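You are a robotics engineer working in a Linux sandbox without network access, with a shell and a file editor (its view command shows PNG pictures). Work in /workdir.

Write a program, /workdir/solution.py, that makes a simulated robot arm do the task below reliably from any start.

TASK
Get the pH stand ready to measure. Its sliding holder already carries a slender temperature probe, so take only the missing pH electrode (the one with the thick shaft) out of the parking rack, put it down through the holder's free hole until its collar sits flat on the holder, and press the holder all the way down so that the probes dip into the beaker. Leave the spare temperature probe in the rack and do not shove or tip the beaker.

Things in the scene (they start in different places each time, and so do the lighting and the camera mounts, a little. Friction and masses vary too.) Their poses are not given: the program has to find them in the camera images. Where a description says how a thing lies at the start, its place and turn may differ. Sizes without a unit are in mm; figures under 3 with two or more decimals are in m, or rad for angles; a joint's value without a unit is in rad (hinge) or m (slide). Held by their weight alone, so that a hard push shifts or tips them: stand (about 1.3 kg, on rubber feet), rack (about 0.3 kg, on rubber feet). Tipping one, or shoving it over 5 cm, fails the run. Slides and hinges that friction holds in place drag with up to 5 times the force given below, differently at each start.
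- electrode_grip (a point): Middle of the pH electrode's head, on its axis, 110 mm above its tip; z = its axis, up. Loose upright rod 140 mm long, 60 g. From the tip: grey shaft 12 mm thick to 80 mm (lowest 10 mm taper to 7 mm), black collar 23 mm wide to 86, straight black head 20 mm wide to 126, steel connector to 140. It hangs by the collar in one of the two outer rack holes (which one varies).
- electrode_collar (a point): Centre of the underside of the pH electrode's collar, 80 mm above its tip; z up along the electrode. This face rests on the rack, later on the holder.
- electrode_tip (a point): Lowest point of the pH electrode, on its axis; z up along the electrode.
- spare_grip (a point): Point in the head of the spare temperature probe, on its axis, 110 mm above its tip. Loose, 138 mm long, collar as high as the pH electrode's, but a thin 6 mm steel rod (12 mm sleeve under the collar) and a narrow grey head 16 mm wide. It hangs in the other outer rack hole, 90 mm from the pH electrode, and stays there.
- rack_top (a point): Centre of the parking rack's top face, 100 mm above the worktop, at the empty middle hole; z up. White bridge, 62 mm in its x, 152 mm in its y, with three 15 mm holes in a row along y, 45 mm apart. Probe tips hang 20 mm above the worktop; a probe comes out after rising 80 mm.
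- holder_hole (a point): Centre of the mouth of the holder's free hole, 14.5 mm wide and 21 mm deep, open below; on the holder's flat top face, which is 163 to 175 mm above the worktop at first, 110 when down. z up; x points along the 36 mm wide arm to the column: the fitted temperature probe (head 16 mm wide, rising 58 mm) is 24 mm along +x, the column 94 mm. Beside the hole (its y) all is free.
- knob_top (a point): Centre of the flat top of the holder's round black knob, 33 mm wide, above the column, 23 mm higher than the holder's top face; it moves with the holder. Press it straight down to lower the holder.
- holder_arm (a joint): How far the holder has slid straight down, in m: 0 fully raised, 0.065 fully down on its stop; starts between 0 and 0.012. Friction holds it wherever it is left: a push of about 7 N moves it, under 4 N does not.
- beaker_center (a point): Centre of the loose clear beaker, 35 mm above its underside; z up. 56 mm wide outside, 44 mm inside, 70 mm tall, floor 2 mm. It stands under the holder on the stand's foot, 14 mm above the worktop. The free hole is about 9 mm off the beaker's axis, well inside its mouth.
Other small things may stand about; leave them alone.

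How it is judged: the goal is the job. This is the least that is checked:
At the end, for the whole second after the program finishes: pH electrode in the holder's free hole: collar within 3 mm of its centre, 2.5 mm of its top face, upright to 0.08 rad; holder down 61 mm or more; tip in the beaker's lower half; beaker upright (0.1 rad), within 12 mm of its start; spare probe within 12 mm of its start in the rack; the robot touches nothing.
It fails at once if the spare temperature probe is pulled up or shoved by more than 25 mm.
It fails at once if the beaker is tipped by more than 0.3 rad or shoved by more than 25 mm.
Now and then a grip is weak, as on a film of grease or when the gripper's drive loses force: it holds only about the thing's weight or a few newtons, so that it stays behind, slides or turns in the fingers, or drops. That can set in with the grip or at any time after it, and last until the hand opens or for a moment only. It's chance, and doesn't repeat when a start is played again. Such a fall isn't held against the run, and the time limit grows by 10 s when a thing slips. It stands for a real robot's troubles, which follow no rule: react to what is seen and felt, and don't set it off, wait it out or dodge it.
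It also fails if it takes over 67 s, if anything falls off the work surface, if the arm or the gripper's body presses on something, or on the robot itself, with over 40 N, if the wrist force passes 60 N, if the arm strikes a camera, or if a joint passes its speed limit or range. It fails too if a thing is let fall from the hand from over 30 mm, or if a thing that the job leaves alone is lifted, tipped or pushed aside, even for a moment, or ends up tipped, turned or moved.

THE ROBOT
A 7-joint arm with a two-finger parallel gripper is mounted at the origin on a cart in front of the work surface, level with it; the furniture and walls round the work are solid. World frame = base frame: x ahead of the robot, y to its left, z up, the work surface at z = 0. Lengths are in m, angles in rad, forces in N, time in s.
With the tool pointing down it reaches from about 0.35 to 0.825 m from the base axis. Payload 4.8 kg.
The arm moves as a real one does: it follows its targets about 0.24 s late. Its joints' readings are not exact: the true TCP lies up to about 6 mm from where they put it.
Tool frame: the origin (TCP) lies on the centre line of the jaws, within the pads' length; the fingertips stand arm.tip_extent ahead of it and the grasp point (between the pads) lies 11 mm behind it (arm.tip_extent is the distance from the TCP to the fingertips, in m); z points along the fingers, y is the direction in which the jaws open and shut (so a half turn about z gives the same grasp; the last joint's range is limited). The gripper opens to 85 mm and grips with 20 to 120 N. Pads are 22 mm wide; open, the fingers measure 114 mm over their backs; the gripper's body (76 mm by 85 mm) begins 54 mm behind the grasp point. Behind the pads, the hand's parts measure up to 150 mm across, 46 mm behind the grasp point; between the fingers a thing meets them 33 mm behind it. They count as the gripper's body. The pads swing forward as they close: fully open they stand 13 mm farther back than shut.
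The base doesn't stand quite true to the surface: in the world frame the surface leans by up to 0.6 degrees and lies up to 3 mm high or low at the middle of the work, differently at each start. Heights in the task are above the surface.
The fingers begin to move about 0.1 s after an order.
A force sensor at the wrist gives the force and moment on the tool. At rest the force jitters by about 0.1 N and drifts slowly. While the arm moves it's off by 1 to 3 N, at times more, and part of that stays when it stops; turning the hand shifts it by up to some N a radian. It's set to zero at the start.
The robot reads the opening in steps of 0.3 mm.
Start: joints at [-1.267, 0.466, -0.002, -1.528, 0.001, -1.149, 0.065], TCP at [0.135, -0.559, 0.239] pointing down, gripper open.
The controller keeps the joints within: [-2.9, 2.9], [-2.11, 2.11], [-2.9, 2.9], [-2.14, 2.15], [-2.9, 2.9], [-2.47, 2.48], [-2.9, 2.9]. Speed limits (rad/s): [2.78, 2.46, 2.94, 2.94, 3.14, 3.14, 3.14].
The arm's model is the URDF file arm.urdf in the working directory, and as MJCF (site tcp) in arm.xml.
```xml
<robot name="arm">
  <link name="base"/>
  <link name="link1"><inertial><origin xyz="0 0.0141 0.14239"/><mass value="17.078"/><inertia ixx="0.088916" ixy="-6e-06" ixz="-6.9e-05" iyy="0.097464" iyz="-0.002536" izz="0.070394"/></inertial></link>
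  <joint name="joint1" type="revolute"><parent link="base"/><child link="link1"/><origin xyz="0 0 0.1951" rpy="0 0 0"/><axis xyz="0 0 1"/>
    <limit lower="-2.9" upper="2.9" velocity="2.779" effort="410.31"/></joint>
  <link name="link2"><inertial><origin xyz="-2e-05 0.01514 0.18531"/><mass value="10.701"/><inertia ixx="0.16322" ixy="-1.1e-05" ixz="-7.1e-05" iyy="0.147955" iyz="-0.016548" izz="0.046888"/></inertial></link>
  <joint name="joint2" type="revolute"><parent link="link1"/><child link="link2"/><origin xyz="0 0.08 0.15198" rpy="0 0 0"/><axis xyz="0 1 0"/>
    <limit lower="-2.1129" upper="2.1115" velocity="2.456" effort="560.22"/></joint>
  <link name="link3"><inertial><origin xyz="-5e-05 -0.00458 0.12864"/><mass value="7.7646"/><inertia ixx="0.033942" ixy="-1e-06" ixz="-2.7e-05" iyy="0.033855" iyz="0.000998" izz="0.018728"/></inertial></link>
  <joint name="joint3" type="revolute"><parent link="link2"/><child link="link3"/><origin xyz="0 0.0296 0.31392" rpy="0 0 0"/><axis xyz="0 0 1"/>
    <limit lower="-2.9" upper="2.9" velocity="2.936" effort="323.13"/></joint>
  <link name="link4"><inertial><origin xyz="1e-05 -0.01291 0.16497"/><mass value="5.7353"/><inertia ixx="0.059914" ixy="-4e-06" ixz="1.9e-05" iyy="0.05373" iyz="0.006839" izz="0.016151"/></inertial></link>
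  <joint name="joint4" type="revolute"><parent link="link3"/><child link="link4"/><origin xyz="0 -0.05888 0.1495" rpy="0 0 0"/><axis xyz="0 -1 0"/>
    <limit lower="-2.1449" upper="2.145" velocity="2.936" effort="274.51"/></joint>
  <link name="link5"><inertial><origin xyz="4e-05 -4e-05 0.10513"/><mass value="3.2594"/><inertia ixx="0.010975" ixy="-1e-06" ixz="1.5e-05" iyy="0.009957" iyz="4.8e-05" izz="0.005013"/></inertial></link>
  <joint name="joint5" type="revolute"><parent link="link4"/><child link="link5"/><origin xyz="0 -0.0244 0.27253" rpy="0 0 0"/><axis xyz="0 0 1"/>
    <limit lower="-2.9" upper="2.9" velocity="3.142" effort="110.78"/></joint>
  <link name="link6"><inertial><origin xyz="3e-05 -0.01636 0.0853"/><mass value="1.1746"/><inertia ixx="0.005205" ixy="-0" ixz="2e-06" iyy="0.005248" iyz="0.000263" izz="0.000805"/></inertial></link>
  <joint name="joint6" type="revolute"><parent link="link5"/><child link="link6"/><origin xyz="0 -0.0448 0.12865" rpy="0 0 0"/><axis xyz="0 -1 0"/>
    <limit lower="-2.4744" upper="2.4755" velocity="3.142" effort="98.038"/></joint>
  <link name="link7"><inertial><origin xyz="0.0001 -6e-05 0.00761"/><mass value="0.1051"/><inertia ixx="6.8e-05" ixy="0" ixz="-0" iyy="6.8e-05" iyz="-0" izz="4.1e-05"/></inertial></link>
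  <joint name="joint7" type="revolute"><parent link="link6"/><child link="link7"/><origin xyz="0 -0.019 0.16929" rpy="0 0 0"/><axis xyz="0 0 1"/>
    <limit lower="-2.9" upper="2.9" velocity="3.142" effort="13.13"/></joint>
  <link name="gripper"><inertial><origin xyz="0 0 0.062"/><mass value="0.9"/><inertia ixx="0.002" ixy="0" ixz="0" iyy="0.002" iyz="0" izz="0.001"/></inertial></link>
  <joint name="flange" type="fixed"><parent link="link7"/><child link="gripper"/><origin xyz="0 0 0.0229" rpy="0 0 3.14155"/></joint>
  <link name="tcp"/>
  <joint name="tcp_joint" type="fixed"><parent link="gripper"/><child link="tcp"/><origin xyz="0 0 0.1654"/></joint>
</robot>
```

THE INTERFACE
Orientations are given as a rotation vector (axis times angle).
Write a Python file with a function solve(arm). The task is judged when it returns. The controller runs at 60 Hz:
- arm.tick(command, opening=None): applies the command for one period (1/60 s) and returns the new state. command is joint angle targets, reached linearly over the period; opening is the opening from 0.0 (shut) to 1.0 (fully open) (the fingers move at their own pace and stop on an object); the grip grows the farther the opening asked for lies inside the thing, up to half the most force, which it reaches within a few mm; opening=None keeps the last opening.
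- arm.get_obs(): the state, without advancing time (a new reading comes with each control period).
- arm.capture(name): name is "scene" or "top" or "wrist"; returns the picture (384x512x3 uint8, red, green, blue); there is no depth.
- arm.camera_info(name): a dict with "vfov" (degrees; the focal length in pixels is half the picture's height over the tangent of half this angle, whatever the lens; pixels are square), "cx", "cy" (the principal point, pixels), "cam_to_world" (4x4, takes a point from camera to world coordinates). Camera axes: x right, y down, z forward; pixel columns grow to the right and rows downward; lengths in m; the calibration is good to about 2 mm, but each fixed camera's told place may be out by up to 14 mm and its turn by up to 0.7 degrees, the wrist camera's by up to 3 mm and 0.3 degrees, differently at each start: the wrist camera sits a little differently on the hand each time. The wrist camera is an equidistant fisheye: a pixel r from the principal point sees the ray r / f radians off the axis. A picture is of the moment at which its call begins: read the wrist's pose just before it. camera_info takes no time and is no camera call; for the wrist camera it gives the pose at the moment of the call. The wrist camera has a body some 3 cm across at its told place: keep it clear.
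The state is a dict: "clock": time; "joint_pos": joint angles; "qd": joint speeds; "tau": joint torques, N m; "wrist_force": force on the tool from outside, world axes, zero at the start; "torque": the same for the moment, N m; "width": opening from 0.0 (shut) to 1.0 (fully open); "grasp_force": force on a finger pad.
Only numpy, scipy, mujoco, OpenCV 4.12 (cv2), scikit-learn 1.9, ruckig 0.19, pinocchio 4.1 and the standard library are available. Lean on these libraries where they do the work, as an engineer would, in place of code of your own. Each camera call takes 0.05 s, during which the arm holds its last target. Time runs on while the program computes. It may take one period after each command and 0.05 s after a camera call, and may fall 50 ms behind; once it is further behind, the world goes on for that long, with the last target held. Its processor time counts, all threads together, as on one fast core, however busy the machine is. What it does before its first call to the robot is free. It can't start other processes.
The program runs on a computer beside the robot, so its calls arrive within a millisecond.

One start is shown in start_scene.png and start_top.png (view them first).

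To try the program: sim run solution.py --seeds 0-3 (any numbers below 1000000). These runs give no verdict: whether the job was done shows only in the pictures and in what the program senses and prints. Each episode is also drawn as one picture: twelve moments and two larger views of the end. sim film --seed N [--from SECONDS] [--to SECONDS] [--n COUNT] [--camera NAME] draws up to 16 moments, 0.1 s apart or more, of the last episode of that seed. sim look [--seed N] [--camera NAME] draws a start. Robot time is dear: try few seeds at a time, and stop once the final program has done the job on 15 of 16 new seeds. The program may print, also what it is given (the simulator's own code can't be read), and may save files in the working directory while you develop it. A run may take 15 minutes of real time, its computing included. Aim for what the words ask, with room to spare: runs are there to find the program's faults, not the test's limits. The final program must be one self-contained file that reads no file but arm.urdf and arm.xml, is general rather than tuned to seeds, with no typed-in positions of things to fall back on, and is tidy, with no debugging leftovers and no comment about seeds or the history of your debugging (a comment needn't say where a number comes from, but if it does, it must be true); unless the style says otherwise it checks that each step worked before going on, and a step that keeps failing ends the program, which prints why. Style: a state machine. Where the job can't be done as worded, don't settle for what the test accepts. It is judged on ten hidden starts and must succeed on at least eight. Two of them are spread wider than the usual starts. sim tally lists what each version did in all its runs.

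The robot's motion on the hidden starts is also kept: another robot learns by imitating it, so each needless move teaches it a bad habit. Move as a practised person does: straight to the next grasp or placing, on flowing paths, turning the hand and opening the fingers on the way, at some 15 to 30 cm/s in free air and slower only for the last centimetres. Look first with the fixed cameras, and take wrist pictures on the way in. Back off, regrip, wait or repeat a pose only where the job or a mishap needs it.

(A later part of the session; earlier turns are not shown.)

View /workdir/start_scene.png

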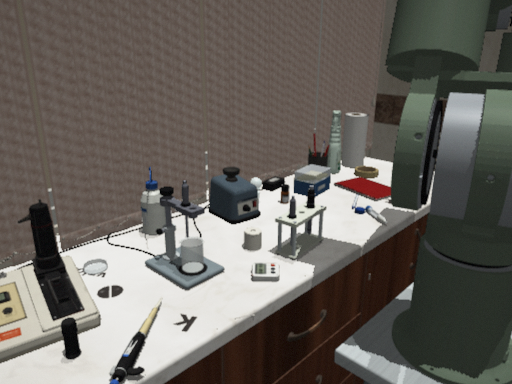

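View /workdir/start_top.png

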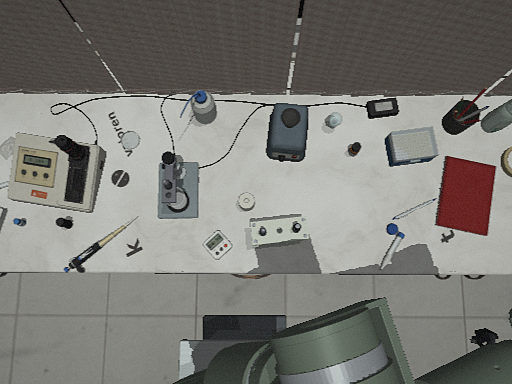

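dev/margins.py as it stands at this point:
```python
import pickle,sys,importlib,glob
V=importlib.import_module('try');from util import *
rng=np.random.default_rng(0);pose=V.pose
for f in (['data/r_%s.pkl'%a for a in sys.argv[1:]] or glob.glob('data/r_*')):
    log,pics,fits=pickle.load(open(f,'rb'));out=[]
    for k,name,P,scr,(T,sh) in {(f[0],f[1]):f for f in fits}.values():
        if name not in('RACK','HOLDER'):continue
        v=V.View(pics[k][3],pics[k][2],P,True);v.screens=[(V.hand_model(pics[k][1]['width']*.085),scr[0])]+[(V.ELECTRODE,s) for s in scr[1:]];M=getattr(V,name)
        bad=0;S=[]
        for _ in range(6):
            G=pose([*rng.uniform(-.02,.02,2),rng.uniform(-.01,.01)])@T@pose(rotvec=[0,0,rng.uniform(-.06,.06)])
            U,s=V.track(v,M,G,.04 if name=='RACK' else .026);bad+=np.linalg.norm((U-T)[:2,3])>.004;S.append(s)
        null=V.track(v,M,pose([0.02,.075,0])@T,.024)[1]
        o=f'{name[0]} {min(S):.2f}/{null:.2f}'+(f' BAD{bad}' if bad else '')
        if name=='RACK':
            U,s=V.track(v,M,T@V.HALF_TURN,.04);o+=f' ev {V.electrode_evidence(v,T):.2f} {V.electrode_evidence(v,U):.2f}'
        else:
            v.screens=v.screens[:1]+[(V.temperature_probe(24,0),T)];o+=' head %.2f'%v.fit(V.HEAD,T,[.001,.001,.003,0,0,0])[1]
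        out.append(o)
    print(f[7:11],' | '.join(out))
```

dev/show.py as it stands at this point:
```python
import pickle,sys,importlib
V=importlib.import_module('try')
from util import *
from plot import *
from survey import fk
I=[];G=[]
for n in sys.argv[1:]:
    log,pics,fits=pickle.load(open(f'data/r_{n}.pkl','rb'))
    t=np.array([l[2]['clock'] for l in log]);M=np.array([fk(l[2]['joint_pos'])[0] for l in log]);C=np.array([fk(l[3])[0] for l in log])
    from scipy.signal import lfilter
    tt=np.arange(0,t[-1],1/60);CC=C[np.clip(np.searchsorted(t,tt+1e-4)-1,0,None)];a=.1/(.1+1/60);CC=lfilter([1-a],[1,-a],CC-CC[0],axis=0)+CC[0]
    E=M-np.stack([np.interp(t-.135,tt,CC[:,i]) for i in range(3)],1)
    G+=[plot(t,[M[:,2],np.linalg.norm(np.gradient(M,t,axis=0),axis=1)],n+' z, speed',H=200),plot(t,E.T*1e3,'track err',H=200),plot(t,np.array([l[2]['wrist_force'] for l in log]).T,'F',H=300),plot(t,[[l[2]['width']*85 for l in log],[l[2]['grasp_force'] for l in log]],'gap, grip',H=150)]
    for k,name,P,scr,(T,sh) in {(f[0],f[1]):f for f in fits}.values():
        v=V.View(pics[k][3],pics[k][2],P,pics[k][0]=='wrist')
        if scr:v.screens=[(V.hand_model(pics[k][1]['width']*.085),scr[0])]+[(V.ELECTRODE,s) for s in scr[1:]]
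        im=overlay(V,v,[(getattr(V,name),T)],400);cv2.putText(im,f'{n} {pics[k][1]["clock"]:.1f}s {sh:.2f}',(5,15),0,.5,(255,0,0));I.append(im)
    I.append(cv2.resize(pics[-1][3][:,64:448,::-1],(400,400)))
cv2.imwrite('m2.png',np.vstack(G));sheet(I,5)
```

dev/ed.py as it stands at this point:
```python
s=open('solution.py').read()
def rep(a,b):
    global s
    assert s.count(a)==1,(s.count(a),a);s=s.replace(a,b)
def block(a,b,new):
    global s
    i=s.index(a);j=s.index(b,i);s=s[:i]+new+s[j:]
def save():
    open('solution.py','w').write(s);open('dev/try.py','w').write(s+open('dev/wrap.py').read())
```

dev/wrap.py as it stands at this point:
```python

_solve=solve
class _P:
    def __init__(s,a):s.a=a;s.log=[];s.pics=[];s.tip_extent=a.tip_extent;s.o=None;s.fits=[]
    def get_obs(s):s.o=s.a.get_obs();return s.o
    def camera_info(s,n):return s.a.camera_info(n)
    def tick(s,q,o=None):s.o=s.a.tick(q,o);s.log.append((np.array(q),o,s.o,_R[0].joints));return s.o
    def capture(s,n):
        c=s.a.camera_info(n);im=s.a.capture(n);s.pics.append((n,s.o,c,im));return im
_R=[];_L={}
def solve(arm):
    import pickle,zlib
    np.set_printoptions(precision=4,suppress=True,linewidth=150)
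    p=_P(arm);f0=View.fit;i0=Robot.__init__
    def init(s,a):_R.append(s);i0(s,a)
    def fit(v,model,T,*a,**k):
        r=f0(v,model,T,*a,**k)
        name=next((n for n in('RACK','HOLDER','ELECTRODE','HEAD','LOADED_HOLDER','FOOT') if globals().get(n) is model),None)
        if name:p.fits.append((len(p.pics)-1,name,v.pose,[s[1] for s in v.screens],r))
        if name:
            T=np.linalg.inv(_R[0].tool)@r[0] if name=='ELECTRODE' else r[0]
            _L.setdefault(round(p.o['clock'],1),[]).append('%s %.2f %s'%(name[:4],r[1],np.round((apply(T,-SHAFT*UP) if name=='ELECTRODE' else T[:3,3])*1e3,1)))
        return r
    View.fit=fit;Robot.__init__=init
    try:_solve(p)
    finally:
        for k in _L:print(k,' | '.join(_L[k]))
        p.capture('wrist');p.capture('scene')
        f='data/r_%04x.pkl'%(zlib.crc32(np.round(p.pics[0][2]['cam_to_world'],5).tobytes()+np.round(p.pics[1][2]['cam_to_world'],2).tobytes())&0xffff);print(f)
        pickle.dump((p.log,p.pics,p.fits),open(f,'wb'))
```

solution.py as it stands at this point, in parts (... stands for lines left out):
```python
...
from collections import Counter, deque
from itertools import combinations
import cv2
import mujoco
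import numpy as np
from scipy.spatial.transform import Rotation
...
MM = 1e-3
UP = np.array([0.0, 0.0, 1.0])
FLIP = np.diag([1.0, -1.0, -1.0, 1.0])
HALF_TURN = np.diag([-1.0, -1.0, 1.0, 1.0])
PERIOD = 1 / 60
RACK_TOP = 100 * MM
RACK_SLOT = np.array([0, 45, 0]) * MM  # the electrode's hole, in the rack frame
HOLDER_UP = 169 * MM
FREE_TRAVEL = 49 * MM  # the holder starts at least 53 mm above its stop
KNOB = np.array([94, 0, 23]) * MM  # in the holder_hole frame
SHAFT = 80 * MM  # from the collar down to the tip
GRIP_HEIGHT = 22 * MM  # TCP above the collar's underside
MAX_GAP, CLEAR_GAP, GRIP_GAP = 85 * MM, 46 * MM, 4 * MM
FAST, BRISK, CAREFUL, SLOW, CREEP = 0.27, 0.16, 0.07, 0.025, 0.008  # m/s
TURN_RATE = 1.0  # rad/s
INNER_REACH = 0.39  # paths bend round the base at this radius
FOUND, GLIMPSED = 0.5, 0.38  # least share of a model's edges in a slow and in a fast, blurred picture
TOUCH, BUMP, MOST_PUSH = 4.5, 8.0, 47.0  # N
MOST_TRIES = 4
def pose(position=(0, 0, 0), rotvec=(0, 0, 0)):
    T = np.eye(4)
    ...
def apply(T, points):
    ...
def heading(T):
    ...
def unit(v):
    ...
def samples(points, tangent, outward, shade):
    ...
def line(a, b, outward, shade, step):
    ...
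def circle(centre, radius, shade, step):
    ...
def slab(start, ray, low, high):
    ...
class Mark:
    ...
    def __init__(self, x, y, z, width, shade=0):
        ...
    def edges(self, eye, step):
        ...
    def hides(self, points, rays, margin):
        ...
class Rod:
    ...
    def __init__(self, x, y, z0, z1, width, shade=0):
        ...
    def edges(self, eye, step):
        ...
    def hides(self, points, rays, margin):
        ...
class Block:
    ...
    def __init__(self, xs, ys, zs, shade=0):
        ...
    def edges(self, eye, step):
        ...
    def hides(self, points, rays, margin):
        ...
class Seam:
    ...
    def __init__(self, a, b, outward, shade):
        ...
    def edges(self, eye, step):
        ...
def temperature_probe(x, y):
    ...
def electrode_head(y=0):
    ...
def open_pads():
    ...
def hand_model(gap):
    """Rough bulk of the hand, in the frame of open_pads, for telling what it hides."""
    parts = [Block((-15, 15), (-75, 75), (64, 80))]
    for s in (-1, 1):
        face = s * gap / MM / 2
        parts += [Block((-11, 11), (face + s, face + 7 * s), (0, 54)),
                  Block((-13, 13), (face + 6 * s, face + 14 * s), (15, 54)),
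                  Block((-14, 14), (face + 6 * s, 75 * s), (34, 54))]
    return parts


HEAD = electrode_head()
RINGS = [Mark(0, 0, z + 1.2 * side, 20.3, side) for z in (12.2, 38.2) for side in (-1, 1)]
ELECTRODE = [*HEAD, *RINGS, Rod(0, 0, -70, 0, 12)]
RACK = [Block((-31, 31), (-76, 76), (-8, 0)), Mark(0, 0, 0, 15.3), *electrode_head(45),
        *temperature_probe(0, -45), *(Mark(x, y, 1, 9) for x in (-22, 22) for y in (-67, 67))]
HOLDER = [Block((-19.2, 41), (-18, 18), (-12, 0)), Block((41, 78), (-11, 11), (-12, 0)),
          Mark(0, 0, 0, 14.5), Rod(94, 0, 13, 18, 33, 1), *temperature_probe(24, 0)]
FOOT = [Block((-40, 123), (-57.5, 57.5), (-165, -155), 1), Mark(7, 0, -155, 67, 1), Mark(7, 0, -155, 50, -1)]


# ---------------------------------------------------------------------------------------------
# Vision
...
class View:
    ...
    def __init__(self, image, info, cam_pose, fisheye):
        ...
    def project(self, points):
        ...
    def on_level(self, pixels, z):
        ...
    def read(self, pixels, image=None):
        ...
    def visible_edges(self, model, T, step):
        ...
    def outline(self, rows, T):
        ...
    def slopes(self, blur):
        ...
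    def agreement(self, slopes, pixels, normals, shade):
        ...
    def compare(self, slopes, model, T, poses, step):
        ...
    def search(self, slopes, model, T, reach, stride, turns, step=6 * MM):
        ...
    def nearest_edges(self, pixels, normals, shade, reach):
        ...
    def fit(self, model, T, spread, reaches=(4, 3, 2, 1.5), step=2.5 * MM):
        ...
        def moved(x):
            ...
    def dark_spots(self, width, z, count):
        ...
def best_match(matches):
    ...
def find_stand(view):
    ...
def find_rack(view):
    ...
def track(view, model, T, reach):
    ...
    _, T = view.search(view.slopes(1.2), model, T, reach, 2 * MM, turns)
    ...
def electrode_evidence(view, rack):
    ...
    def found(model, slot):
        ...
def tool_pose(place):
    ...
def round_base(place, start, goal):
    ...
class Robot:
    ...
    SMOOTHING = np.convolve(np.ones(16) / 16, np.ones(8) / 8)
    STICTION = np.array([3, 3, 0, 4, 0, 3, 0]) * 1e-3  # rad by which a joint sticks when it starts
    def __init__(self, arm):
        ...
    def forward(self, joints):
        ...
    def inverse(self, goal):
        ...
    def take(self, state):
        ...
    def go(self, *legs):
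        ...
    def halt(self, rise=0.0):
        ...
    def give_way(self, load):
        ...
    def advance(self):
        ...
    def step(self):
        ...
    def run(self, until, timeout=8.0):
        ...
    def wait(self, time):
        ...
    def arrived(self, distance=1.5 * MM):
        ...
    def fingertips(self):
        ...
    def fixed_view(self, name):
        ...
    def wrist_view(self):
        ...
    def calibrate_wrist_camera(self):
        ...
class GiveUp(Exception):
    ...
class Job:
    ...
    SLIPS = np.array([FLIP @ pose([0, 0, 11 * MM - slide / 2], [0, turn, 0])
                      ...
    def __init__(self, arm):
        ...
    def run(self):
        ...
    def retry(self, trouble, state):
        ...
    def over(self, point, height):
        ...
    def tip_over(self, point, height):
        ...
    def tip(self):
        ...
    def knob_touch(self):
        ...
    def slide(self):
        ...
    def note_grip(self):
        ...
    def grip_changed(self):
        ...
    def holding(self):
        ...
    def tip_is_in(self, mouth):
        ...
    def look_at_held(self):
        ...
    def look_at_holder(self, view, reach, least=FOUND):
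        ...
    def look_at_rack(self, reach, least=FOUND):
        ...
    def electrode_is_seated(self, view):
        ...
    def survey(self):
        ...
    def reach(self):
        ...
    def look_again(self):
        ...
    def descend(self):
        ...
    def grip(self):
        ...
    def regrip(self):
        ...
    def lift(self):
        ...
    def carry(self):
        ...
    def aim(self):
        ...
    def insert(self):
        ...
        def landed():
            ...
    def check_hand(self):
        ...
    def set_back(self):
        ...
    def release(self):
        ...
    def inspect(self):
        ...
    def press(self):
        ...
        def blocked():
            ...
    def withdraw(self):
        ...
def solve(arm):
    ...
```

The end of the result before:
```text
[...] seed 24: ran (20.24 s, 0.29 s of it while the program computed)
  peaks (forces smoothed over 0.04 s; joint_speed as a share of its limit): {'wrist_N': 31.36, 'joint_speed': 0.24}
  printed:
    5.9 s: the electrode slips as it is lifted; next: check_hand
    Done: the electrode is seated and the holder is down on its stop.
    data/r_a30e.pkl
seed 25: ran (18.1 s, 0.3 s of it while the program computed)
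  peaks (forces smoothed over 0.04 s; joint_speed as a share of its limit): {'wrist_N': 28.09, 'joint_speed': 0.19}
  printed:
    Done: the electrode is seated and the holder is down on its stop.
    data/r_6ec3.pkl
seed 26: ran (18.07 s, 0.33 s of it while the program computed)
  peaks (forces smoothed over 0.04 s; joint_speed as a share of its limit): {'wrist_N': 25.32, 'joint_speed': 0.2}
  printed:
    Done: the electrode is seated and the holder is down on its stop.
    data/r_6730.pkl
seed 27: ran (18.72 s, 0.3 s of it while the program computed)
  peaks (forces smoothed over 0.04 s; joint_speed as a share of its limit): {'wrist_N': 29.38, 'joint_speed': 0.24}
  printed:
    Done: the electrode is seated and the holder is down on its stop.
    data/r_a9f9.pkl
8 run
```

```bash
cd /workdir; python dev/margins.py 6402 6053 9af1 d7d6 a30e 6ec3 6730 a9f9; python dev/show.py a30e 6402; cat solution.py | sed -n '/^# The job/,$p'; wc solution.py; awk 'length>110' solution.py
```

View /workdir/m2.png

```text
6402 R 0.83/0.14 ev 0.90 -0.83 | R 0.71/0.19 ev 1.06 -1.01 | H 0.72/0.33 head 0.14 | H 0.83/0.14 head 0.21 | H 0.26/0.17 BAD4 head 0.20
6053 R 0.60/0.21 ev 0.65 -0.65 | R 0.62/0.26 ev 0.75 -0.55 | H 0.80/0.21 head 0.17 | H 0.72/0.09 head 0.26 | H 0.25/0.13 BAD4 head 0.33
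9af1 R 0.75/0.12 ev 0.91 -0.85 | R 0.83/0.09 ev 0.86 -0.74 | H 0.84/0.22 head 0.17 | H 0.85/0.09 head 0.31 | H 0.27/0.10 BAD5 head 0.17
d7d6 R 0.76/0.19 ev 0.74 -0.69 | R 0.73/0.21 ev 1.15 -1.01 | H 0.80/0.21 head 0.07 | H 0.79/0.15 head 0.23 | H 0.21/0.16 BAD6 head 0.41
a30e R 0.64/0.12 ev 1.01 -0.86 | R 0.73/0.23 ev 0.98 -1.03 | H 0.81/0.15 head 0.18 | H 0.80/0.09 head 0.27 | H 0.29/0.12 BAD6 head 0.30
6ec3 R 0.76/0.17 ev 0.79 -1.00 | R 0.82/0.16 ev 0.92 -0.95 | H 0.82/0.20 head 0.24 | H 0.80/0.16 head 0.17 | H 0.25/0.15 BAD5 head 0.36
6730 R 0.48/0.13 ev 0.68 -0.65 | R 0.67/0.14 ev 0.96 -0.96 | H 0.65/0.19 head 0.13 | H 0.83/0.20 head 0.21 | H 0.24/0.10 BAD6 head 0.29
a9f9 R 0.79/0.32 ev 0.83 -1.02 | R 0.84/0.31 ev 0.97 -0.90 | H 0.79/0.21 head 0.21 | H 0.77/0.11 head 0.36 | H 0.23/0.18 BAD2 head 0.35
# The job
# ---------------------------------------------------------------------------------------------

class GiveUp(Exception):
    pass


class Job:
    """The state machine. Each state is a method that returns the next one, or None when done."""

    # Ways in which the electrode can have slid and turned between the pads, in the tool frame.
    SLIPS = np.array([FLIP @ pose([0, 0, 11 * MM - slide / 2], [0, turn, 0])
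                      @ pose([0, 0, -11 * MM - slide / 2 - GRIP_HEIGHT])
                      for slide in np.arange(-6, 44, 1.5) * MM
                      for turn in np.radians(np.arange(-15, 16, 1.5))])

    def __init__(self, arm):
        self.robot = Robot(arm)
        self.tries = Counter()
        self.rack = self.holder = None  # world poses; the electrode hangs on the rack's +y side
        self.collar = None  # where the collar rests in the rack
        self.held = None  # the electrode's collar frame, in the tool frame
        self.grip_gap = self.grip_force = None  # as last felt
        self.stop_below = None  # a TCP height down to which the holder cannot meet its stop
        self.free_force = None  # the wrist's reading in free air, shortly before a contact
        self.yaw = 0.0

    def run(self):
        state = self.survey
        try:
            while state:
                state = state()
            print("Done: the electrode is seated and the holder is down on its stop.")
        except GiveUp as reason:
            self.robot.halt()
            self.robot.wait(0.3)
            print(f"Stopped: {reason}.")

    def retry(self, trouble, state):
        self.tries[trouble] += 1
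        if self.tries[trouble] >= MOST_TRIES:
            raise GiveUp(f"{trouble} ({MOST_TRIES} times)")
        print(f"{self.robot.state['clock']:.1f} s: {trouble}; next: {state.__name__}")
        return state

    # Places and readings

    def over(self, point, height):
        return np.r_[point + height * UP, self.yaw, 0]

    def tip_over(self, point, height):
        """The hand place that holds the electrode upright with its tip this high over a point."""
        place = self.over(point, height)
        lean = np.arcsin(self.held[0, 2])
        place[4] = -lean if abs(lean) > 0.015 else 0
        place[:3] -= tool_pose(place)[:3, :3] @ apply(self.held, -SHAFT * UP)
        return place

    def tip(self):
        return apply(self.robot.tool @ self.held, -SHAFT * UP)

    def knob_touch(self):
        """Where the TCP is when the shut fingertips meet the knob."""
        return apply(self.holder, KNOB) + self.robot.arm.tip_extent * UP

    def slide(self):
        """How far the electrode has slid down between the pads."""
        return self.held[2, 3] - GRIP_HEIGHT

    def note_grip(self):
        self.grip_gap, self.grip_force = self.robot.gap, self.robot.state["grasp_force"]

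    def grip_changed(self):
        return (self.robot.gap < self.grip_gap - 3 * MM
                or self.robot.state["grasp_force"] < self.grip_force / 3 - 2)

    def holding(self):
        return self.robot.gap > GRIP_GAP + 3 * MM

    def tip_is_in(self, mouth):
        offset = self.tip() - mouth
        return offset[2] < -2 * MM and np.hypot(*offset[:2]) < 6 * MM

    def look_at_held(self):
        """Measure how the electrode sits in the hand. Returns the view, with it as a screen."""
        view, tool = self.robot.wrist_view(), self.robot.tool
        spread = [0.5 * MM, 0.5 * MM, 2 * MM, 0.005, 0.02, 0]
        seen, share = view.fit(ELECTRODE, tool @ self.held, spread)
        _, slipped = view.compare(view.slopes(1.0), ELECTRODE, seen, tool @ self.SLIPS, 4 * MM)
        slipped, slipped_share = view.fit(ELECTRODE, slipped, spread)
        if slipped_share > share + 0.08:
            seen, share = slipped, slipped_share
        if share > GLIMPSED:
            self.held = np.linalg.inv(tool) @ seen
        view.screens.append((ELECTRODE, tool @ self.held))
        return view

    def look_at_holder(self, view, reach, least=FOUND):
        holder, share = track(view, HOLDER, self.holder, reach)
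        if share > least:
            self.holder, self.yaw = holder, heading(holder)
        return share > least

    def look_at_rack(self, reach, least=FOUND):
        """Find the rack and, by its wider head, the electrode. Returns the evidence for that
        choice of head, or None if the rack is not seen."""
        view = self.robot.wrist_view()
        rack, share = track(view, RACK, self.rack, reach)
        evidence = electrode_evidence(view, rack)
        if evidence < -0.1:
            rack, share = track(view, RACK, rack @ HALF_TURN, 4 * MM)
            evidence = electrode_evidence(view, rack)
        if share < least:
            return None
        head, _ = view.fit(HEAD, rack @ pose(RACK_SLOT), [MM, MM, 0, 0, 0, 0])
        self.rack, self.collar = rack, head[:3, 3]
        return evidence

    def electrode_is_seated(self, view):
        view.screens.append((HEAD, self.holder))
        if not self.look_at_holder(view, 6 * MM):
            return False
        view.screens[-1] = (temperature_probe(24, 0), self.holder)
        head, share = view.fit(HEAD, self.holder, [MM, MM, 3 * MM, 0, 0, 0])
        return share > 0.4 and np.linalg.norm(head[:3, 3] - self.holder[:3, 3]) < 4 * MM

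    # States

    def survey(self):
        """Find the stand and the rack from above, and true up the wrist camera."""
        view = self.robot.fixed_view("top")
        stand_score, self.holder = find_stand(view)
        rack_score, self.rack = find_rack(view)
        if stand_score < 0.45 or rack_score < 0.3:
            return self.retry("the stand or the rack is not in the top view", self.survey)
        if not self.robot.calibrate_wrist_camera():
            print("The pads are hard to see; using the wrist camera's told mount.")
        self.yaw, self.collar = heading(self.holder), apply(self.rack, RACK_SLOT)
        return self.reach

    def reach(self):
        """Head for the electrode, arching over the stand if that is in the way."""
        robot, above = self.robot, self.over(self.collar, 120 * MM)
        probe = apply(self.holder, np.array([24, 0, 58]) * MM)
        way = above - robot.lead
        along = (probe[:2] - robot.lead[:2]) @ way[:2] / (way[:2] @ way[:2] + 1e-9)
        arch = round_base(robot.lead + np.clip(along, 0, 1) * way, robot.lead, above)
        arch[2] = probe[2] + 55 * MM
        in_the_way = 0 < along < 1 and np.linalg.norm(arch[:2] - probe[:2]) < 130 * MM
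        robot.go(*[(arch, FAST)] * int(in_the_way), (above, FAST))
        robot.run(lambda: not robot.route)
        expected = self.rack[:2, 3]
        if self.look_at_rack(42 * MM, GLIMPSED) is None:
            return self.retry("the rack is not seen from the wrist", self.look_again)
        self.holder[:2, 3] += self.rack[:2, 3] - expected  # the top camera errs alike for both
        return self.descend

    def look_again(self):
        """Find the rack from a standstill above it."""
        self.robot.go((self.over(self.collar, 120 * MM), BRISK))
        self.robot.run(lambda: self.robot.arrived(5 * MM))
        if self.look_at_rack(50 * MM, GLIMPSED) is None:
            return self.retry("the rack is not seen from the wrist", self.look_again)
        return self.descend

    def descend(self):
        """Take a closer look at the electrode on the way down to it."""
        robot = self.robot
        robot.opening = CLEAR_GAP
        robot.go((self.over(self.collar, 105 * MM), BRISK), (self.over(self.collar, 80 * MM), CAREFUL))
        robot.run(lambda: not robot.route)
        expected = self.collar
        evidence = self.look_at_rack(12 * MM)
        if evidence is None or evidence < 0.2:
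            self.yaw = np.arctan(np.tan(heading(self.rack)))  # square on, no finger hides a probe
            return self.retry("the close look does not confirm the electrode", self.look_again)
        if np.linalg.norm((self.collar - expected)[:2]) > 12 * MM:
            return self.retry("the hand is not over the electrode", self.descend)
        robot.go((self.over(self.collar, 65 * MM), CAREFUL))
        self.free_force = robot.force
        return self.grip

    def grip(self):
        """Bring the pads round the electrode's head and shut them."""
        robot, rest = self.robot, self.free_force
        robot.go(*robot.route, (self.over(self.collar, GRIP_HEIGHT), CAREFUL))
        robot.run(lambda: robot.arrived(3 * MM) or np.linalg.norm(robot.force - rest) > BUMP, 3.0)
        if abs(robot.tcp[2] - self.collar[2] - GRIP_HEIGHT) > 5 * MM:
            robot.halt(3 * MM)
            return self.retry("the fingers did not get down round the head", self.look_again)
        robot.opening = GRIP_GAP
        robot.go((self.over(self.collar, GRIP_HEIGHT + 4 * MM), SLOW / 2))  # the arm lags till they shut
        if not robot.run(lambda: robot.state["grasp_force"] > 20, 0.7) or not 16.5 * MM < robot.gap < 22 * MM:
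            return self.retry("the grip on the head is not firm", self.regrip)
        self.note_grip()
        self.held = pose((robot.tcp[2] - self.collar[2]) * UP) @ FLIP
        return self.lift

    def regrip(self):
        """Open the fingers round the electrode as it hangs in the rack, to take it afresh."""
        self.robot.opening = CLEAR_GAP
        self.robot.run(lambda: self.robot.gap > 38 * MM, 1.5)
        return self.grip

    def lift(self):
        """Draw the electrode straight up, checking that it comes along."""
        robot = self.robot
        robot.go(*robot.route, (self.over(self.collar, GRIP_HEIGHT + 14 * MM), 2 * SLOW),
                 (self.over(self.collar, GRIP_HEIGHT + SHAFT + 10 * MM), BRISK),
                 (self.over(self.collar, GRIP_HEIGHT + SHAFT + 80 * MM), FAST))
        robot.run(lambda: robot.tcp[2] > self.collar[2] + GRIP_HEIGHT + 25 * MM or self.grip_changed())
        if not self.grip_changed():
            self.look_at_held()
        if self.grip_changed() or self.slide() > 5 * MM:
            return self.retry("the electrode slips as it is lifted", self.check_hand)
        return self.carry

    def carry(self):
        """Swing over to the holder, coming in beside the free hole, where it is in plain view."""
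        robot, hole = self.robot, self.holder[:3, 3]
        side = np.sign(apply(np.linalg.inv(self.holder), robot.tcp)[1])
        beside = apply(self.holder, np.array([-15, 60 * side, 0]) * MM)
        robot.go(*robot.route, (self.tip_over(beside, 35 * MM), FAST), (self.tip_over(hole, 25 * MM), BRISK))
        robot.run(lambda: not robot.route or self.grip_changed())
        if self.grip_changed():
            return self.retry("the grip gave way while carrying", self.check_hand)
        self.look_at_holder(self.look_at_held(), 24 * MM, GLIMPSED)
        return self.aim

    def aim(self):
        """Bring the tip over the hole and see both in one picture."""
        robot, hole = self.robot, self.holder[:3, 3]
        robot.go((self.tip_over(hole, 20 * MM), BRISK), (self.tip_over(hole, 7 * MM), SLOW))
        robot.run(lambda: not robot.route or self.grip_changed())
        if self.grip_changed():
            return self.retry("the grip gave way over the holder", self.check_hand)
        view = self.look_at_held()
        if not (self.look_at_holder(view, 8 * MM) or self.look_at_holder(view, 36 * MM)):
            return self.retry("the holder is not seen from the wrist", self.aim)
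        if np.linalg.norm(self.tip_over(self.holder[:3, 3], 7 * MM)[:3] - robot.lead[:3]) > 7 * MM:
            return self.retry("the tip is not over the hole", self.aim)
        self.stop_below = self.stop_below or self.knob_touch()[2] - FREE_TRAVEL
        self.free_force = robot.force
        return self.insert

    def insert(self):
        """Lower the electrode through the hole until its collar is felt to land."""
        robot, rest, hole = self.robot, self.free_force, self.holder[:3, 3]
        legs = [(self.tip_over(hole, 4 * MM), SLOW), (self.tip_over(hole, -12 * MM), SLOW),
                (self.tip_over(hole, 6 * MM - SHAFT), CAREFUL), (self.tip_over(hole, -8 * MM - SHAFT), SLOW / 2)]
        if self.tip_is_in(hole):
            legs = [leg for leg in legs if leg[0][2] < robot.lead[2]]
        robot.go(*legs)

        def landed():
            robot.give_way(robot.force - rest)
            return robot.force[2] - rest[2] > TOUCH or robot.arrived() or self.grip_changed()

        robot.run(landed)
        if self.grip_changed():
            return self.retry("the grip gave way in the holder", self.check_hand)
        robot.halt()
        if hole[2] - self.tip()[2] < SHAFT - 8 * MM:
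            self.look_at_held()  # the collar lands early if the electrode has slid down
        if hole[2] - self.tip()[2] < SHAFT - 8 * MM:
            return self.retry("the electrode caught on the holder", self.aim)
        return self.release

    def check_hand(self):
        """After a slip: stop, find out where the electrode is, and go on from there."""
        robot, hole = self.robot, self.holder[:3, 3]
        robot.halt(0.4 * (robot.target[2] - robot.tcp[2]))
        robot.wait(0.35)
        if not self.holding():
            robot.opening = CLEAR_GAP
            if np.linalg.norm((robot.tcp - hole)[:2]) < 10 * MM:
                return self.release
            if np.linalg.norm((robot.tcp - self.collar)[:2]) < 30 * MM:
                return self.descend if robot.tcp[2] > self.collar[2] + 70 * MM else self.regrip
            raise GiveUp("the electrode fell from the hand between the rack and the holder")
        self.note_grip()
        self.look_at_held()
        if self.tip_is_in(hole):
            return self.insert
        if self.tip()[2] < self.collar[2]:
            return self.set_back
        clear = max(robot.lead[2], self.tip_over(hole, 25 * MM)[2])
        robot.go((np.r_[robot.lead[:2], clear, robot.lead[3:]], BRISK))
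        if np.linalg.norm((robot.tcp - hole)[:2]) > 70 * MM:
            return self.carry
        robot.run(lambda: not robot.route)
        self.look_at_holder(self.look_at_held(), 24 * MM)
        return self.aim

    def set_back(self):
        """Lower the electrode, still in its rack hole, until the collar is at the rack."""
        robot, rest = self.robot, self.free_force
        robot.go((self.over(self.collar, GRIP_HEIGHT + self.slide() + 2 * MM), 2 * SLOW))
        robot.run(lambda: robot.arrived() or robot.force[2] - rest[2] > TOUCH, 3.0)
        robot.halt()
        return self.regrip

    def release(self):
        """Let go, rise clear of the probes and, on the way to the knob, check the seating."""
        robot, hole, knob = self.robot, self.holder[:3, 3], apply(self.holder, KNOB)
        robot.opening = CLEAR_GAP
        if not robot.run(lambda: robot.gap > 22 * MM, 1.5):
            return self.retry("the fingers do not open", self.release)
        robot.go((self.over(hole, 98 * MM), BRISK), (self.over(knob, 65 * MM), BRISK))
        robot.run(lambda: robot.tcp[2] > hole[2] + 70 * MM)
        if not self.electrode_is_seated(robot.wrist_view()):
            return self.retry("the electrode is not seen seated", self.inspect)
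        return self.press

    def inspect(self):
        """Look at the holder from beside the hole, where the fitted probe hides nothing."""
        robot = self.robot
        side = (-1) ** self.tries.total()
        robot.go((self.over(apply(self.holder, np.array([-20, 40 * side, 0]) * MM), 105 * MM), BRISK))
        robot.run(lambda: robot.arrived(5 * MM))
        if not self.electrode_is_seated(robot.wrist_view()):
            return self.retry("the electrode is not seen seated", self.inspect)
        return self.press

    def press(self):
        """Push the knob down with the shut fingertips until the force jumps at the stop."""
        robot, touch = self.robot, self.knob_touch()
        free = FREE_TRAVEL if self.stop_below is None else max(touch[2] - self.stop_below, 0)
        robot.opening = 0.0
        robot.go((self.over(touch, 57 * MM), BRISK), (self.over(touch, 10 * MM), BRISK))
        if free > 4 * MM:
            robot.go(*robot.route, (self.over(touch, -4 * MM), SLOW), (self.over(touch, -free), 2 * SLOW))
        robot.go(*robot.route, (self.over(touch, -free - 26 * MM), CREEP))
        robot.run(lambda: robot.tcp[2] < touch[2] + 20 * MM)
        rest, pushes = robot.force, deque(maxlen=40)

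        def blocked():
            load = robot.force - rest
            robot.give_way(load)
            if load[2] > 3:
                pushes.append(load[2])
            drag = np.median(pushes) if len(pushes) > 24 else MOST_PUSH
            if 18 < drag < MOST_PUSH and robot.route:  # a stiff slide leaves less force to spare
                robot.route[-1] = (robot.route[-1][0], CREEP / 2)
            return load[2] > drag + 10 or np.linalg.norm(load) > MOST_PUSH

        robot.run(lambda: blocked() or robot.arrived(0.5 * MM), 10.0)
        on_stop = blocked() and robot.tcp[2] < touch[2] - free + MM
        robot.halt(MM)
        if pushes:
            self.holder[2, 3] += robot.tcp[2] - touch[2]
        return self.withdraw if on_stop else self.retry("the holder's stop was not felt", self.press)

    def withdraw(self):
        robot = self.robot
        robot.go((self.over(robot.lead[:3], 45 * MM), BRISK))
        if not robot.run(lambda: robot.arrived(2 * MM), 2.0):
            return self.retry("the hand does not come clear", self.withdraw)
        return None


def solve(arm):
    Job(arm).run()
  920  5405 43329 solution.py
            error = np.r_[goal[:3, 3] - T[:3, 3], Rotation.from_matrix(goal[:3, :3] @ T[:3, :3].T).as_rotvec()]
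                (self.tip_over(hole, 6 * MM - SHAFT), CAREFUL), (self.tip_over(hole, -8 * MM - SHAFT), SLOW / 2)]
```

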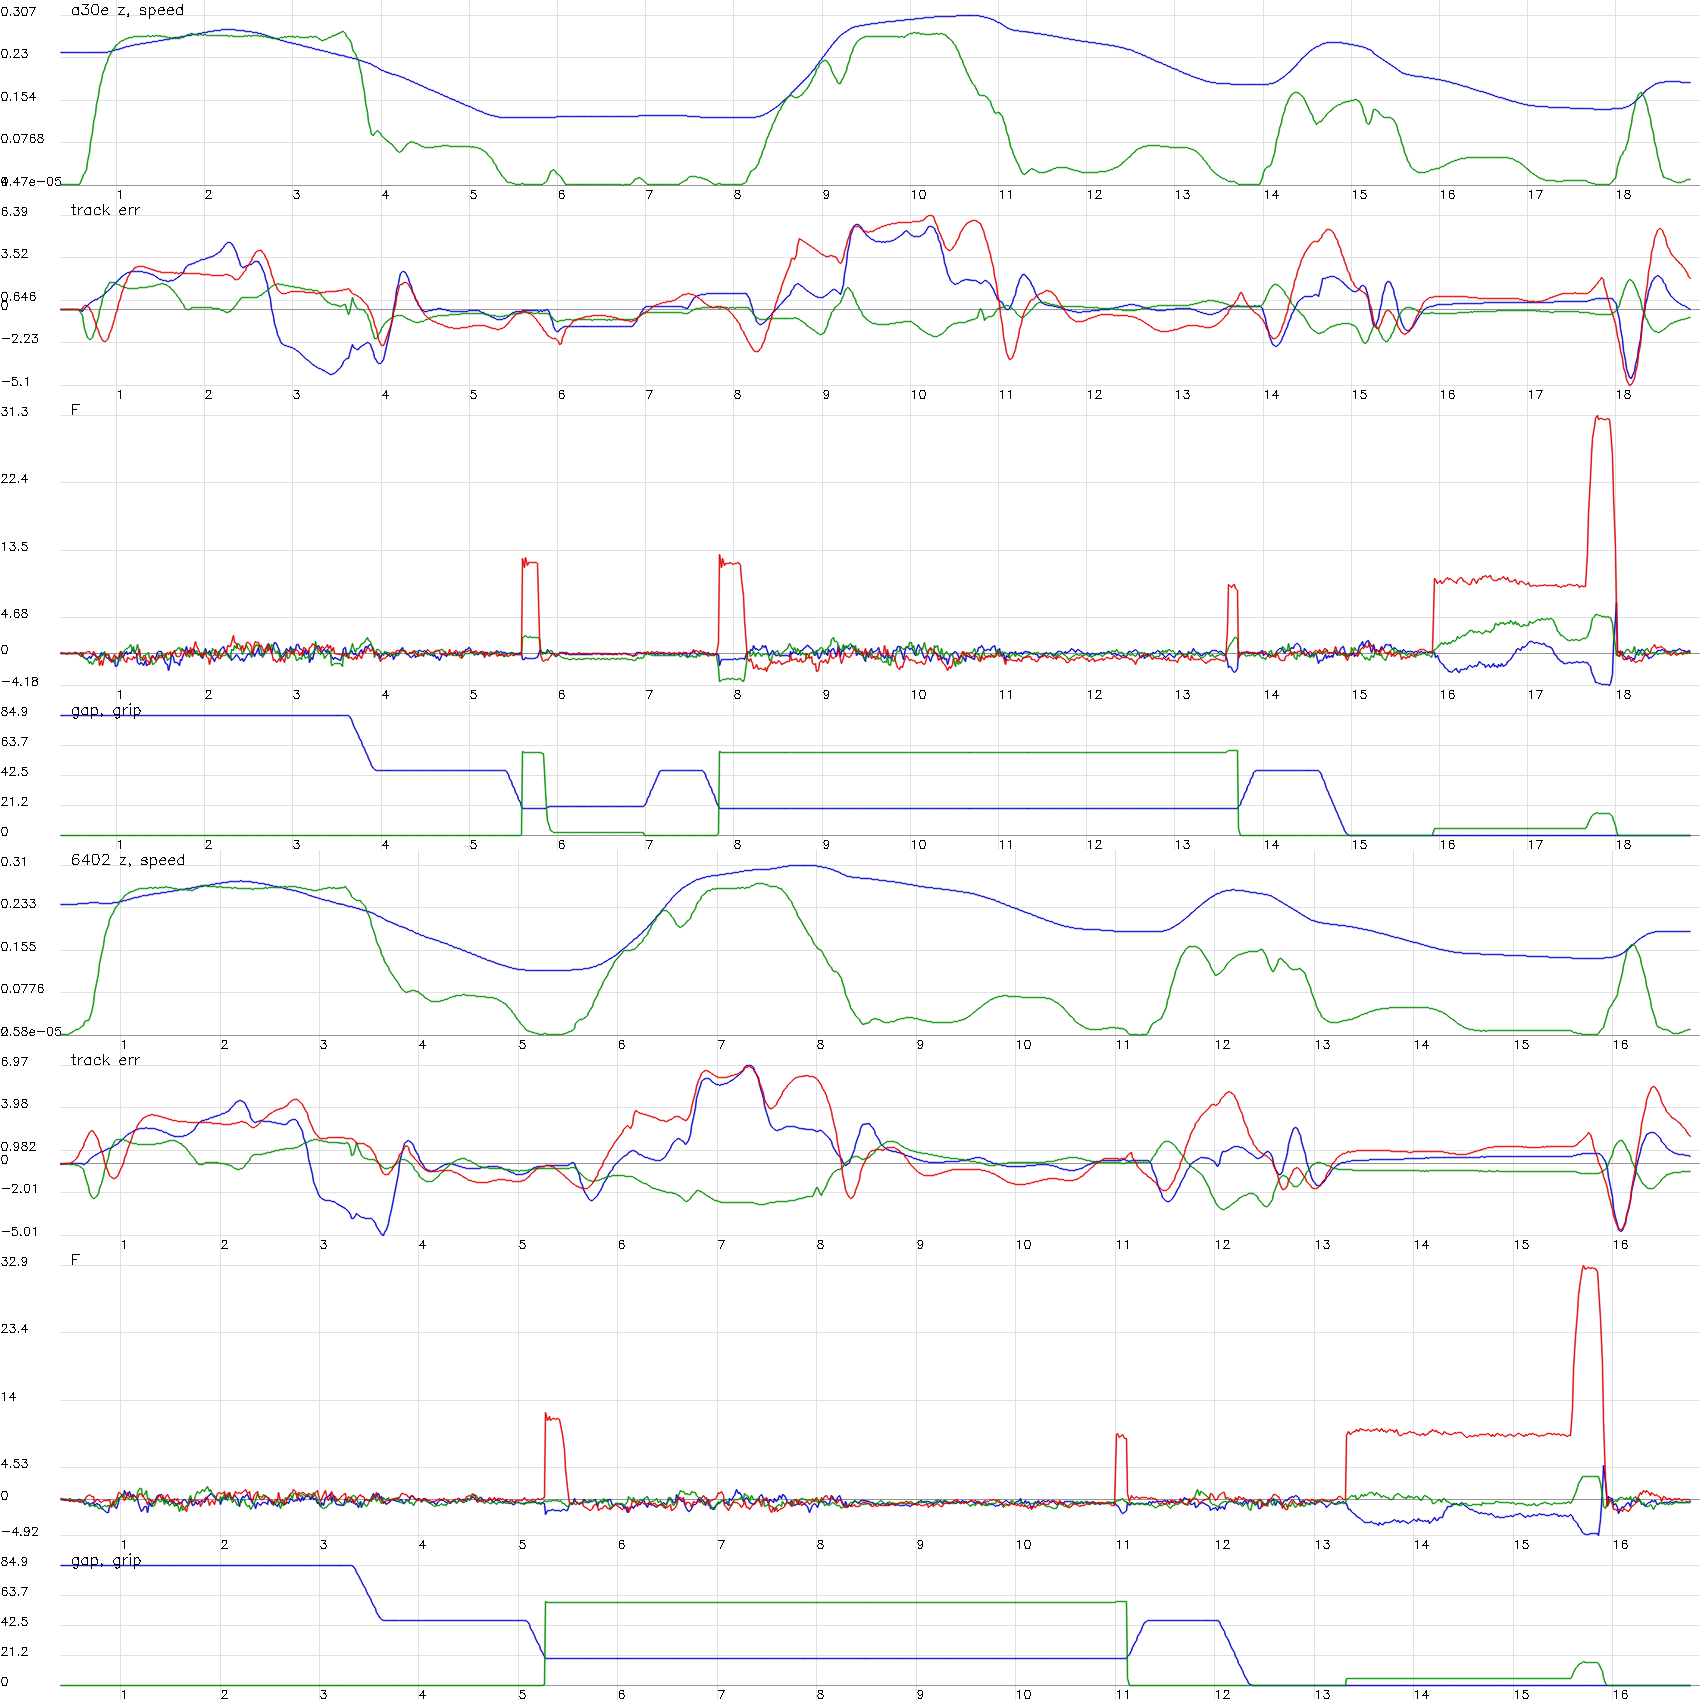

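```bash
cd /workdir; sed -i 's/\[s\[1\] for s in v.screens\],r))/[s[1].copy() for s in v.screens if len(s[0])>1],(r[0].copy(),r[1])))/' dev/wrap.py
PYTHONPATH=dev python - <<'E'
from ed import *
block("    def look_at_held","    def look_at_rack",'''    def measure_held(self, view):
        """Find how the electrode sits in the hand; False if it is not seen there."""
        tool, screens = self.robot.tool, view.screens
        sunk = pose(-4 * MM * UP)  # a plate hides the shaft in its hole, but not the collar on it
        view.screens = screens + [([RACK_PLATE], self.rack @ sunk), ([HOLDER_PLATE], self.holder @ sunk)]
        spread = [0.5 * MM, 0.5 * MM, 2 * MM, 0.005, 0.02, 0]
        seen, share = view.fit(ELECTRODE, tool @ self.held, spread)
        _, slipped = view.compare(view.slopes(1.0), ELECTRODE, seen, tool @ self.SLIPS, 3 * MM)
        slipped, slipped_share = view.fit(ELECTRODE, slipped, spread)
        if slipped_share > share + 0.08:
            seen, share = slipped, slipped_share
        if share > GLIMPSED:
            self.held = np.linalg.inv(tool) @ seen
        view.screens = screens
        return share > GLIMPSED

    def measure_holder(self, view, reach, least=FOUND):
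        holder, share = track(view, HOLDER, self.holder, reach)
        if share < least:
            holder, share = track(view, HOLDER, self.holder, 40 * MM)
        if share >= least:
            self.holder, self.yaw = holder, heading(holder)
        return share >= least

    def look_at_tip_and_hole(self, reach, least=FOUND):
        """Measure both in one picture; False if the holder is not seen."""
        view = self.robot.wrist_view()
        self.measure_held(view)
        view.screens.append((ELECTRODE, self.robot.tool @ self.held))
        return self.measure_holder(view, reach, least)

''')
rep("RACK = [Block((-31, 31), (-76, 76), (-8, 0)), Mark","RACK_PLATE = Block((-31, 31), (-76, 76), (-8, 0))\nRACK = [RACK_PLATE, Mark")
rep("HOLDER = [Block((-19.2, 41), (-18, 18), (-12, 0)), Block","HOLDER_PLATE = Block((-19.2, 41), (-18, 18), (-12, 0))\nHOLDER = [HOLDER_PLATE, Block")
rep("self.look_at_holder(view, 6 * MM)","self.measure_holder(view, 6 * MM)")
rep("share > 0.4 and","share > FOUND and")
rep("""        if not self.grip_changed():
            self.look_at_held()
        if self.grip_changed() or self.slide() > 5 * MM:""","""        if self.grip_changed() or not self.measure_held(robot.wrist_view()) or self.slide() > 5 * MM:""")
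rep("self.look_at_holder(self.look_at_held(), 24 * MM, GLIMPSED)","self.look_at_tip_and_hole(24 * MM, GLIMPSED)")
rep("self.look_at_holder(self.look_at_held(), 24 * MM)","self.look_at_tip_and_hole(24 * MM)")
rep("""        view = self.look_at_held()
        if not (self.look_at_holder(view, 8 * MM) or self.look_at_holder(view, 36 * MM)):""","        if not self.look_at_tip_and_hole(8 * MM):")
rep("self.look_at_held()  # the collar lands early if the electrode has slid down","self.measure_held(robot.wrist_view())  # the collar lands early if the electrode has slid")
rep("""        self.note_grip()
        self.look_at_held()
""","""        if not self.measure_held(robot.wrist_view()):
            return self.retry("the electrode is not seen between the fingers", self.check_hand)
        self.note_grip()
""")
rep("        self.stop_below = None  # a TCP height down to which the holder cannot meet its stop","        self.holder_start = None  # the holder's height before anything touched it")
rep("        self.stop_below = self.stop_below or self.knob_touch()[2] - FREE_TRAVEL\n","        if self.holder_start is None:\n            self.holder_start = self.holder[2, 3]\n")
rep("""        robot, touch = self.robot, self.knob_touch()
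        free = FREE_TRAVEL if self.stop_below is None else max(touch[2] - self.stop_below, 0)
""","""        robot = self.robot
        touch = apply(self.holder, KNOB) + robot.arm.tip_extent * UP  # the TCP as they meet the knob
        lowered = 0 if self.holder_start is None else self.holder_start - self.holder[2, 3]
        free = np.clip(FREE_TRAVEL - lowered, 0, FREE_TRAVEL)
""")
block("    def knob_touch","    def slide","")
rep("""            error = np.r_[goal[:3, 3] - T[:3, 3], Rotation.from_matrix(goal[:3, :3] @ T[:3, :3].T).as_rotvec()]
""","""            turn = Rotation.from_matrix(goal[:3, :3] @ T[:3, :3].T).as_rotvec()
            error = np.r_[goal[:3, 3] - T[:3, 3], turn]
""")
block("        legs = [(self.tip_over(hole, 4","        if self.tip_is_in(hole):\n            legs","""        legs = [(self.tip_over(hole, height), speed) for height, speed in
                ((4 * MM, SLOW), (-12 * MM, SLOW), (6 * MM - SHAFT, CAREFUL), (-8 * MM - SHAFT, SLOW / 2))]
""")
rep("""        in_the_way = 0 < along < 1 and np.linalg.norm(arch[:2] - probe[:2]) < 130 * MM
        robot.go(*[(arch, FAST)] * int(in_the_way), (above, FAST))
""","""        if 0 < along < 1 and np.linalg.norm(arch[:2] - probe[:2]) < 130 * MM:
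            robot.go((arch, FAST))
        robot.go(*robot.route, (above, FAST))
""")
rep("    def withdraw(self):\n",'    def withdraw(self):\n        """Lift the fingers off the knob."""\n')
save()
E
cat > dev/inject.py <<'E'

_tick=_P.tick;_S={'t0':None,'n':0}
def _t(s,q,o=None):
    if _S['t0'] is None and s.o['grasp_force']>20:_S['t0']=s.o['clock']
    if _S['t0'] and s.o['clock']>_S['t0']+_AT and _S['n']<_N:
        o=21.5/85;_S['n']+=1
    r=dict(_tick(s,q,o))
    if _HIDE and _S['t0'] and r['clock']<_S['t0']+_AT+_N/60+.25:r['grasp_force']=59.
    return r
_P.tick=_t
E
i=0; for cfg in "0.0,34,1 30" "1.9,3,1 31" "1.9,3,0 32"; do set -- $cfg; (cat solution.py dev/wrap.py; echo "_AT,_N,_HIDE=$1"; cat dev/inject.py) > dev/inj$i.py; sim run dev/inj$i.py --seeds $2 | grep -v RACK; i=$((i+1)); done
```

```text
seed 30: ran (20.16 s, 0.29 s of it while the program computed)
  peaks (forces smoothed over 0.04 s; joint_speed as a share of its limit): {'wrist_N': 32.75, 'joint_speed': 0.2}
  printed:
    5.2 s: the electrode slips as it is lifted; next: check_hand
    Done: the electrode is seated and the holder is down on its stop.
    5.2 ELEC 0.35 [ -0.7  -0.2 101.3] | ELEC 0.69 [ -0.3  -0.4 126.7]
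    5.7 ELEC 0.63 [ -3.1  -0.3 128.5] | ELEC 0.79 [ -4.2  -0.6 132.3]
    8.6 ELEC 0.79 [-0.6 -0.  98.3] | ELEC 0.82 [-0.5  0.2 96.5]
    10.0 ELEC 0.89 [-0.7 -0.1 98.4] | ELEC 0.90 [-0.4  0.  96.7] | HOLD 0.62 [438.1  79.4 162.1]
    10.6 ELEC 0.89 [-1.  -0.3 98.4] | ELEC 0.89 [-0.6 -0.1 96.6] | HOLD 0.84 [439.2  75.7 161.2]
    13.9 HOLD 0.86 [439.3  75.8 163.1] | HEAD 0.80 [439.   75.8 162.2]
    data/r_84fb.pkl
seed 30 drawn, picture: /workdir/pics/film_27_30.png
1 run
seed 31: ran (18.46 s, 0.28 s of it while the program computed)
  peaks (forces smoothed over 0.04 s; joint_speed as a share of its limit): {'wrist_N': 29.94, 'joint_speed': 0.24}
  printed:
    Done: the electrode is seated and the holder is down on its stop.
    6.1 ELEC 0.83 [  2.2  -0.2 103.7] | ELEC 0.80 [  2.8  -0.1 103.3]
    7.9 ELEC 0.47 [  4.3   0.8 105. ] | ELEC 0.84 [ -0.7  -0.2 125.1] | HOLD 0.84 [ 478.6 -229.1  167.9]
    8.6 ELEC 0.81 [ -0.5  -0.3 125.5] | ELEC 0.80 [ -0.4  -0.2 125.2] | HOLD 0.80 [ 478.3 -228.7  168.1]
    11.9 HOLD 0.78 [ 478.7 -228.5  167.6] | HEAD 0.75 [ 478.6 -228.9  166.7]
    data/r_87e6.pkl
seed 31 drawn, picture: /workdir/pics/film_28_31.png
1 run
seed 32: ran (19.78 s, 0.3 s of it while the program computed)
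  peaks (forces smoothed over 0.04 s; joint_speed as a share of its limit): {'wrist_N': 29.27, 'joint_speed': 0.24}
  printed:
    8.0 s: the grip gave way while carrying; next: check_hand
    Done: the electrode is seated and the holder is down on its stop.
    6.7 ELEC 0.87 [ -0.1  -0.2 101.1] | ELEC 0.88 [ -0.1  -0.2 100.5]
    8.4 ELEC 0.47 [  1.3  -0.3 100.5] | ELEC 0.88 [ -0.5  -0.6 113.9]
    9.4 ELEC 0.90 [ -0.6  -0.8 114.3] | ELEC 0.89 [ -0.4  -0.6 114. ] | HOLD 0.58 [ 499.2 -211.1  167. ]
    10.0 ELEC 0.89 [ -0.3  -0.8 114.7] | ELEC 0.88 [ -0.1  -0.6 114.3] | HOLD 0.85 [ 499.3 -208.8  166.7]
    13.3 HOLD 0.82 [ 499.5 -208.7  167.7] | HEAD 0.83 [ 499.2 -209.4  166.5]
    data/r_892a.pkl
seed 32 drawn, picture: /workdir/pics/film_29_32.png
1 run
```

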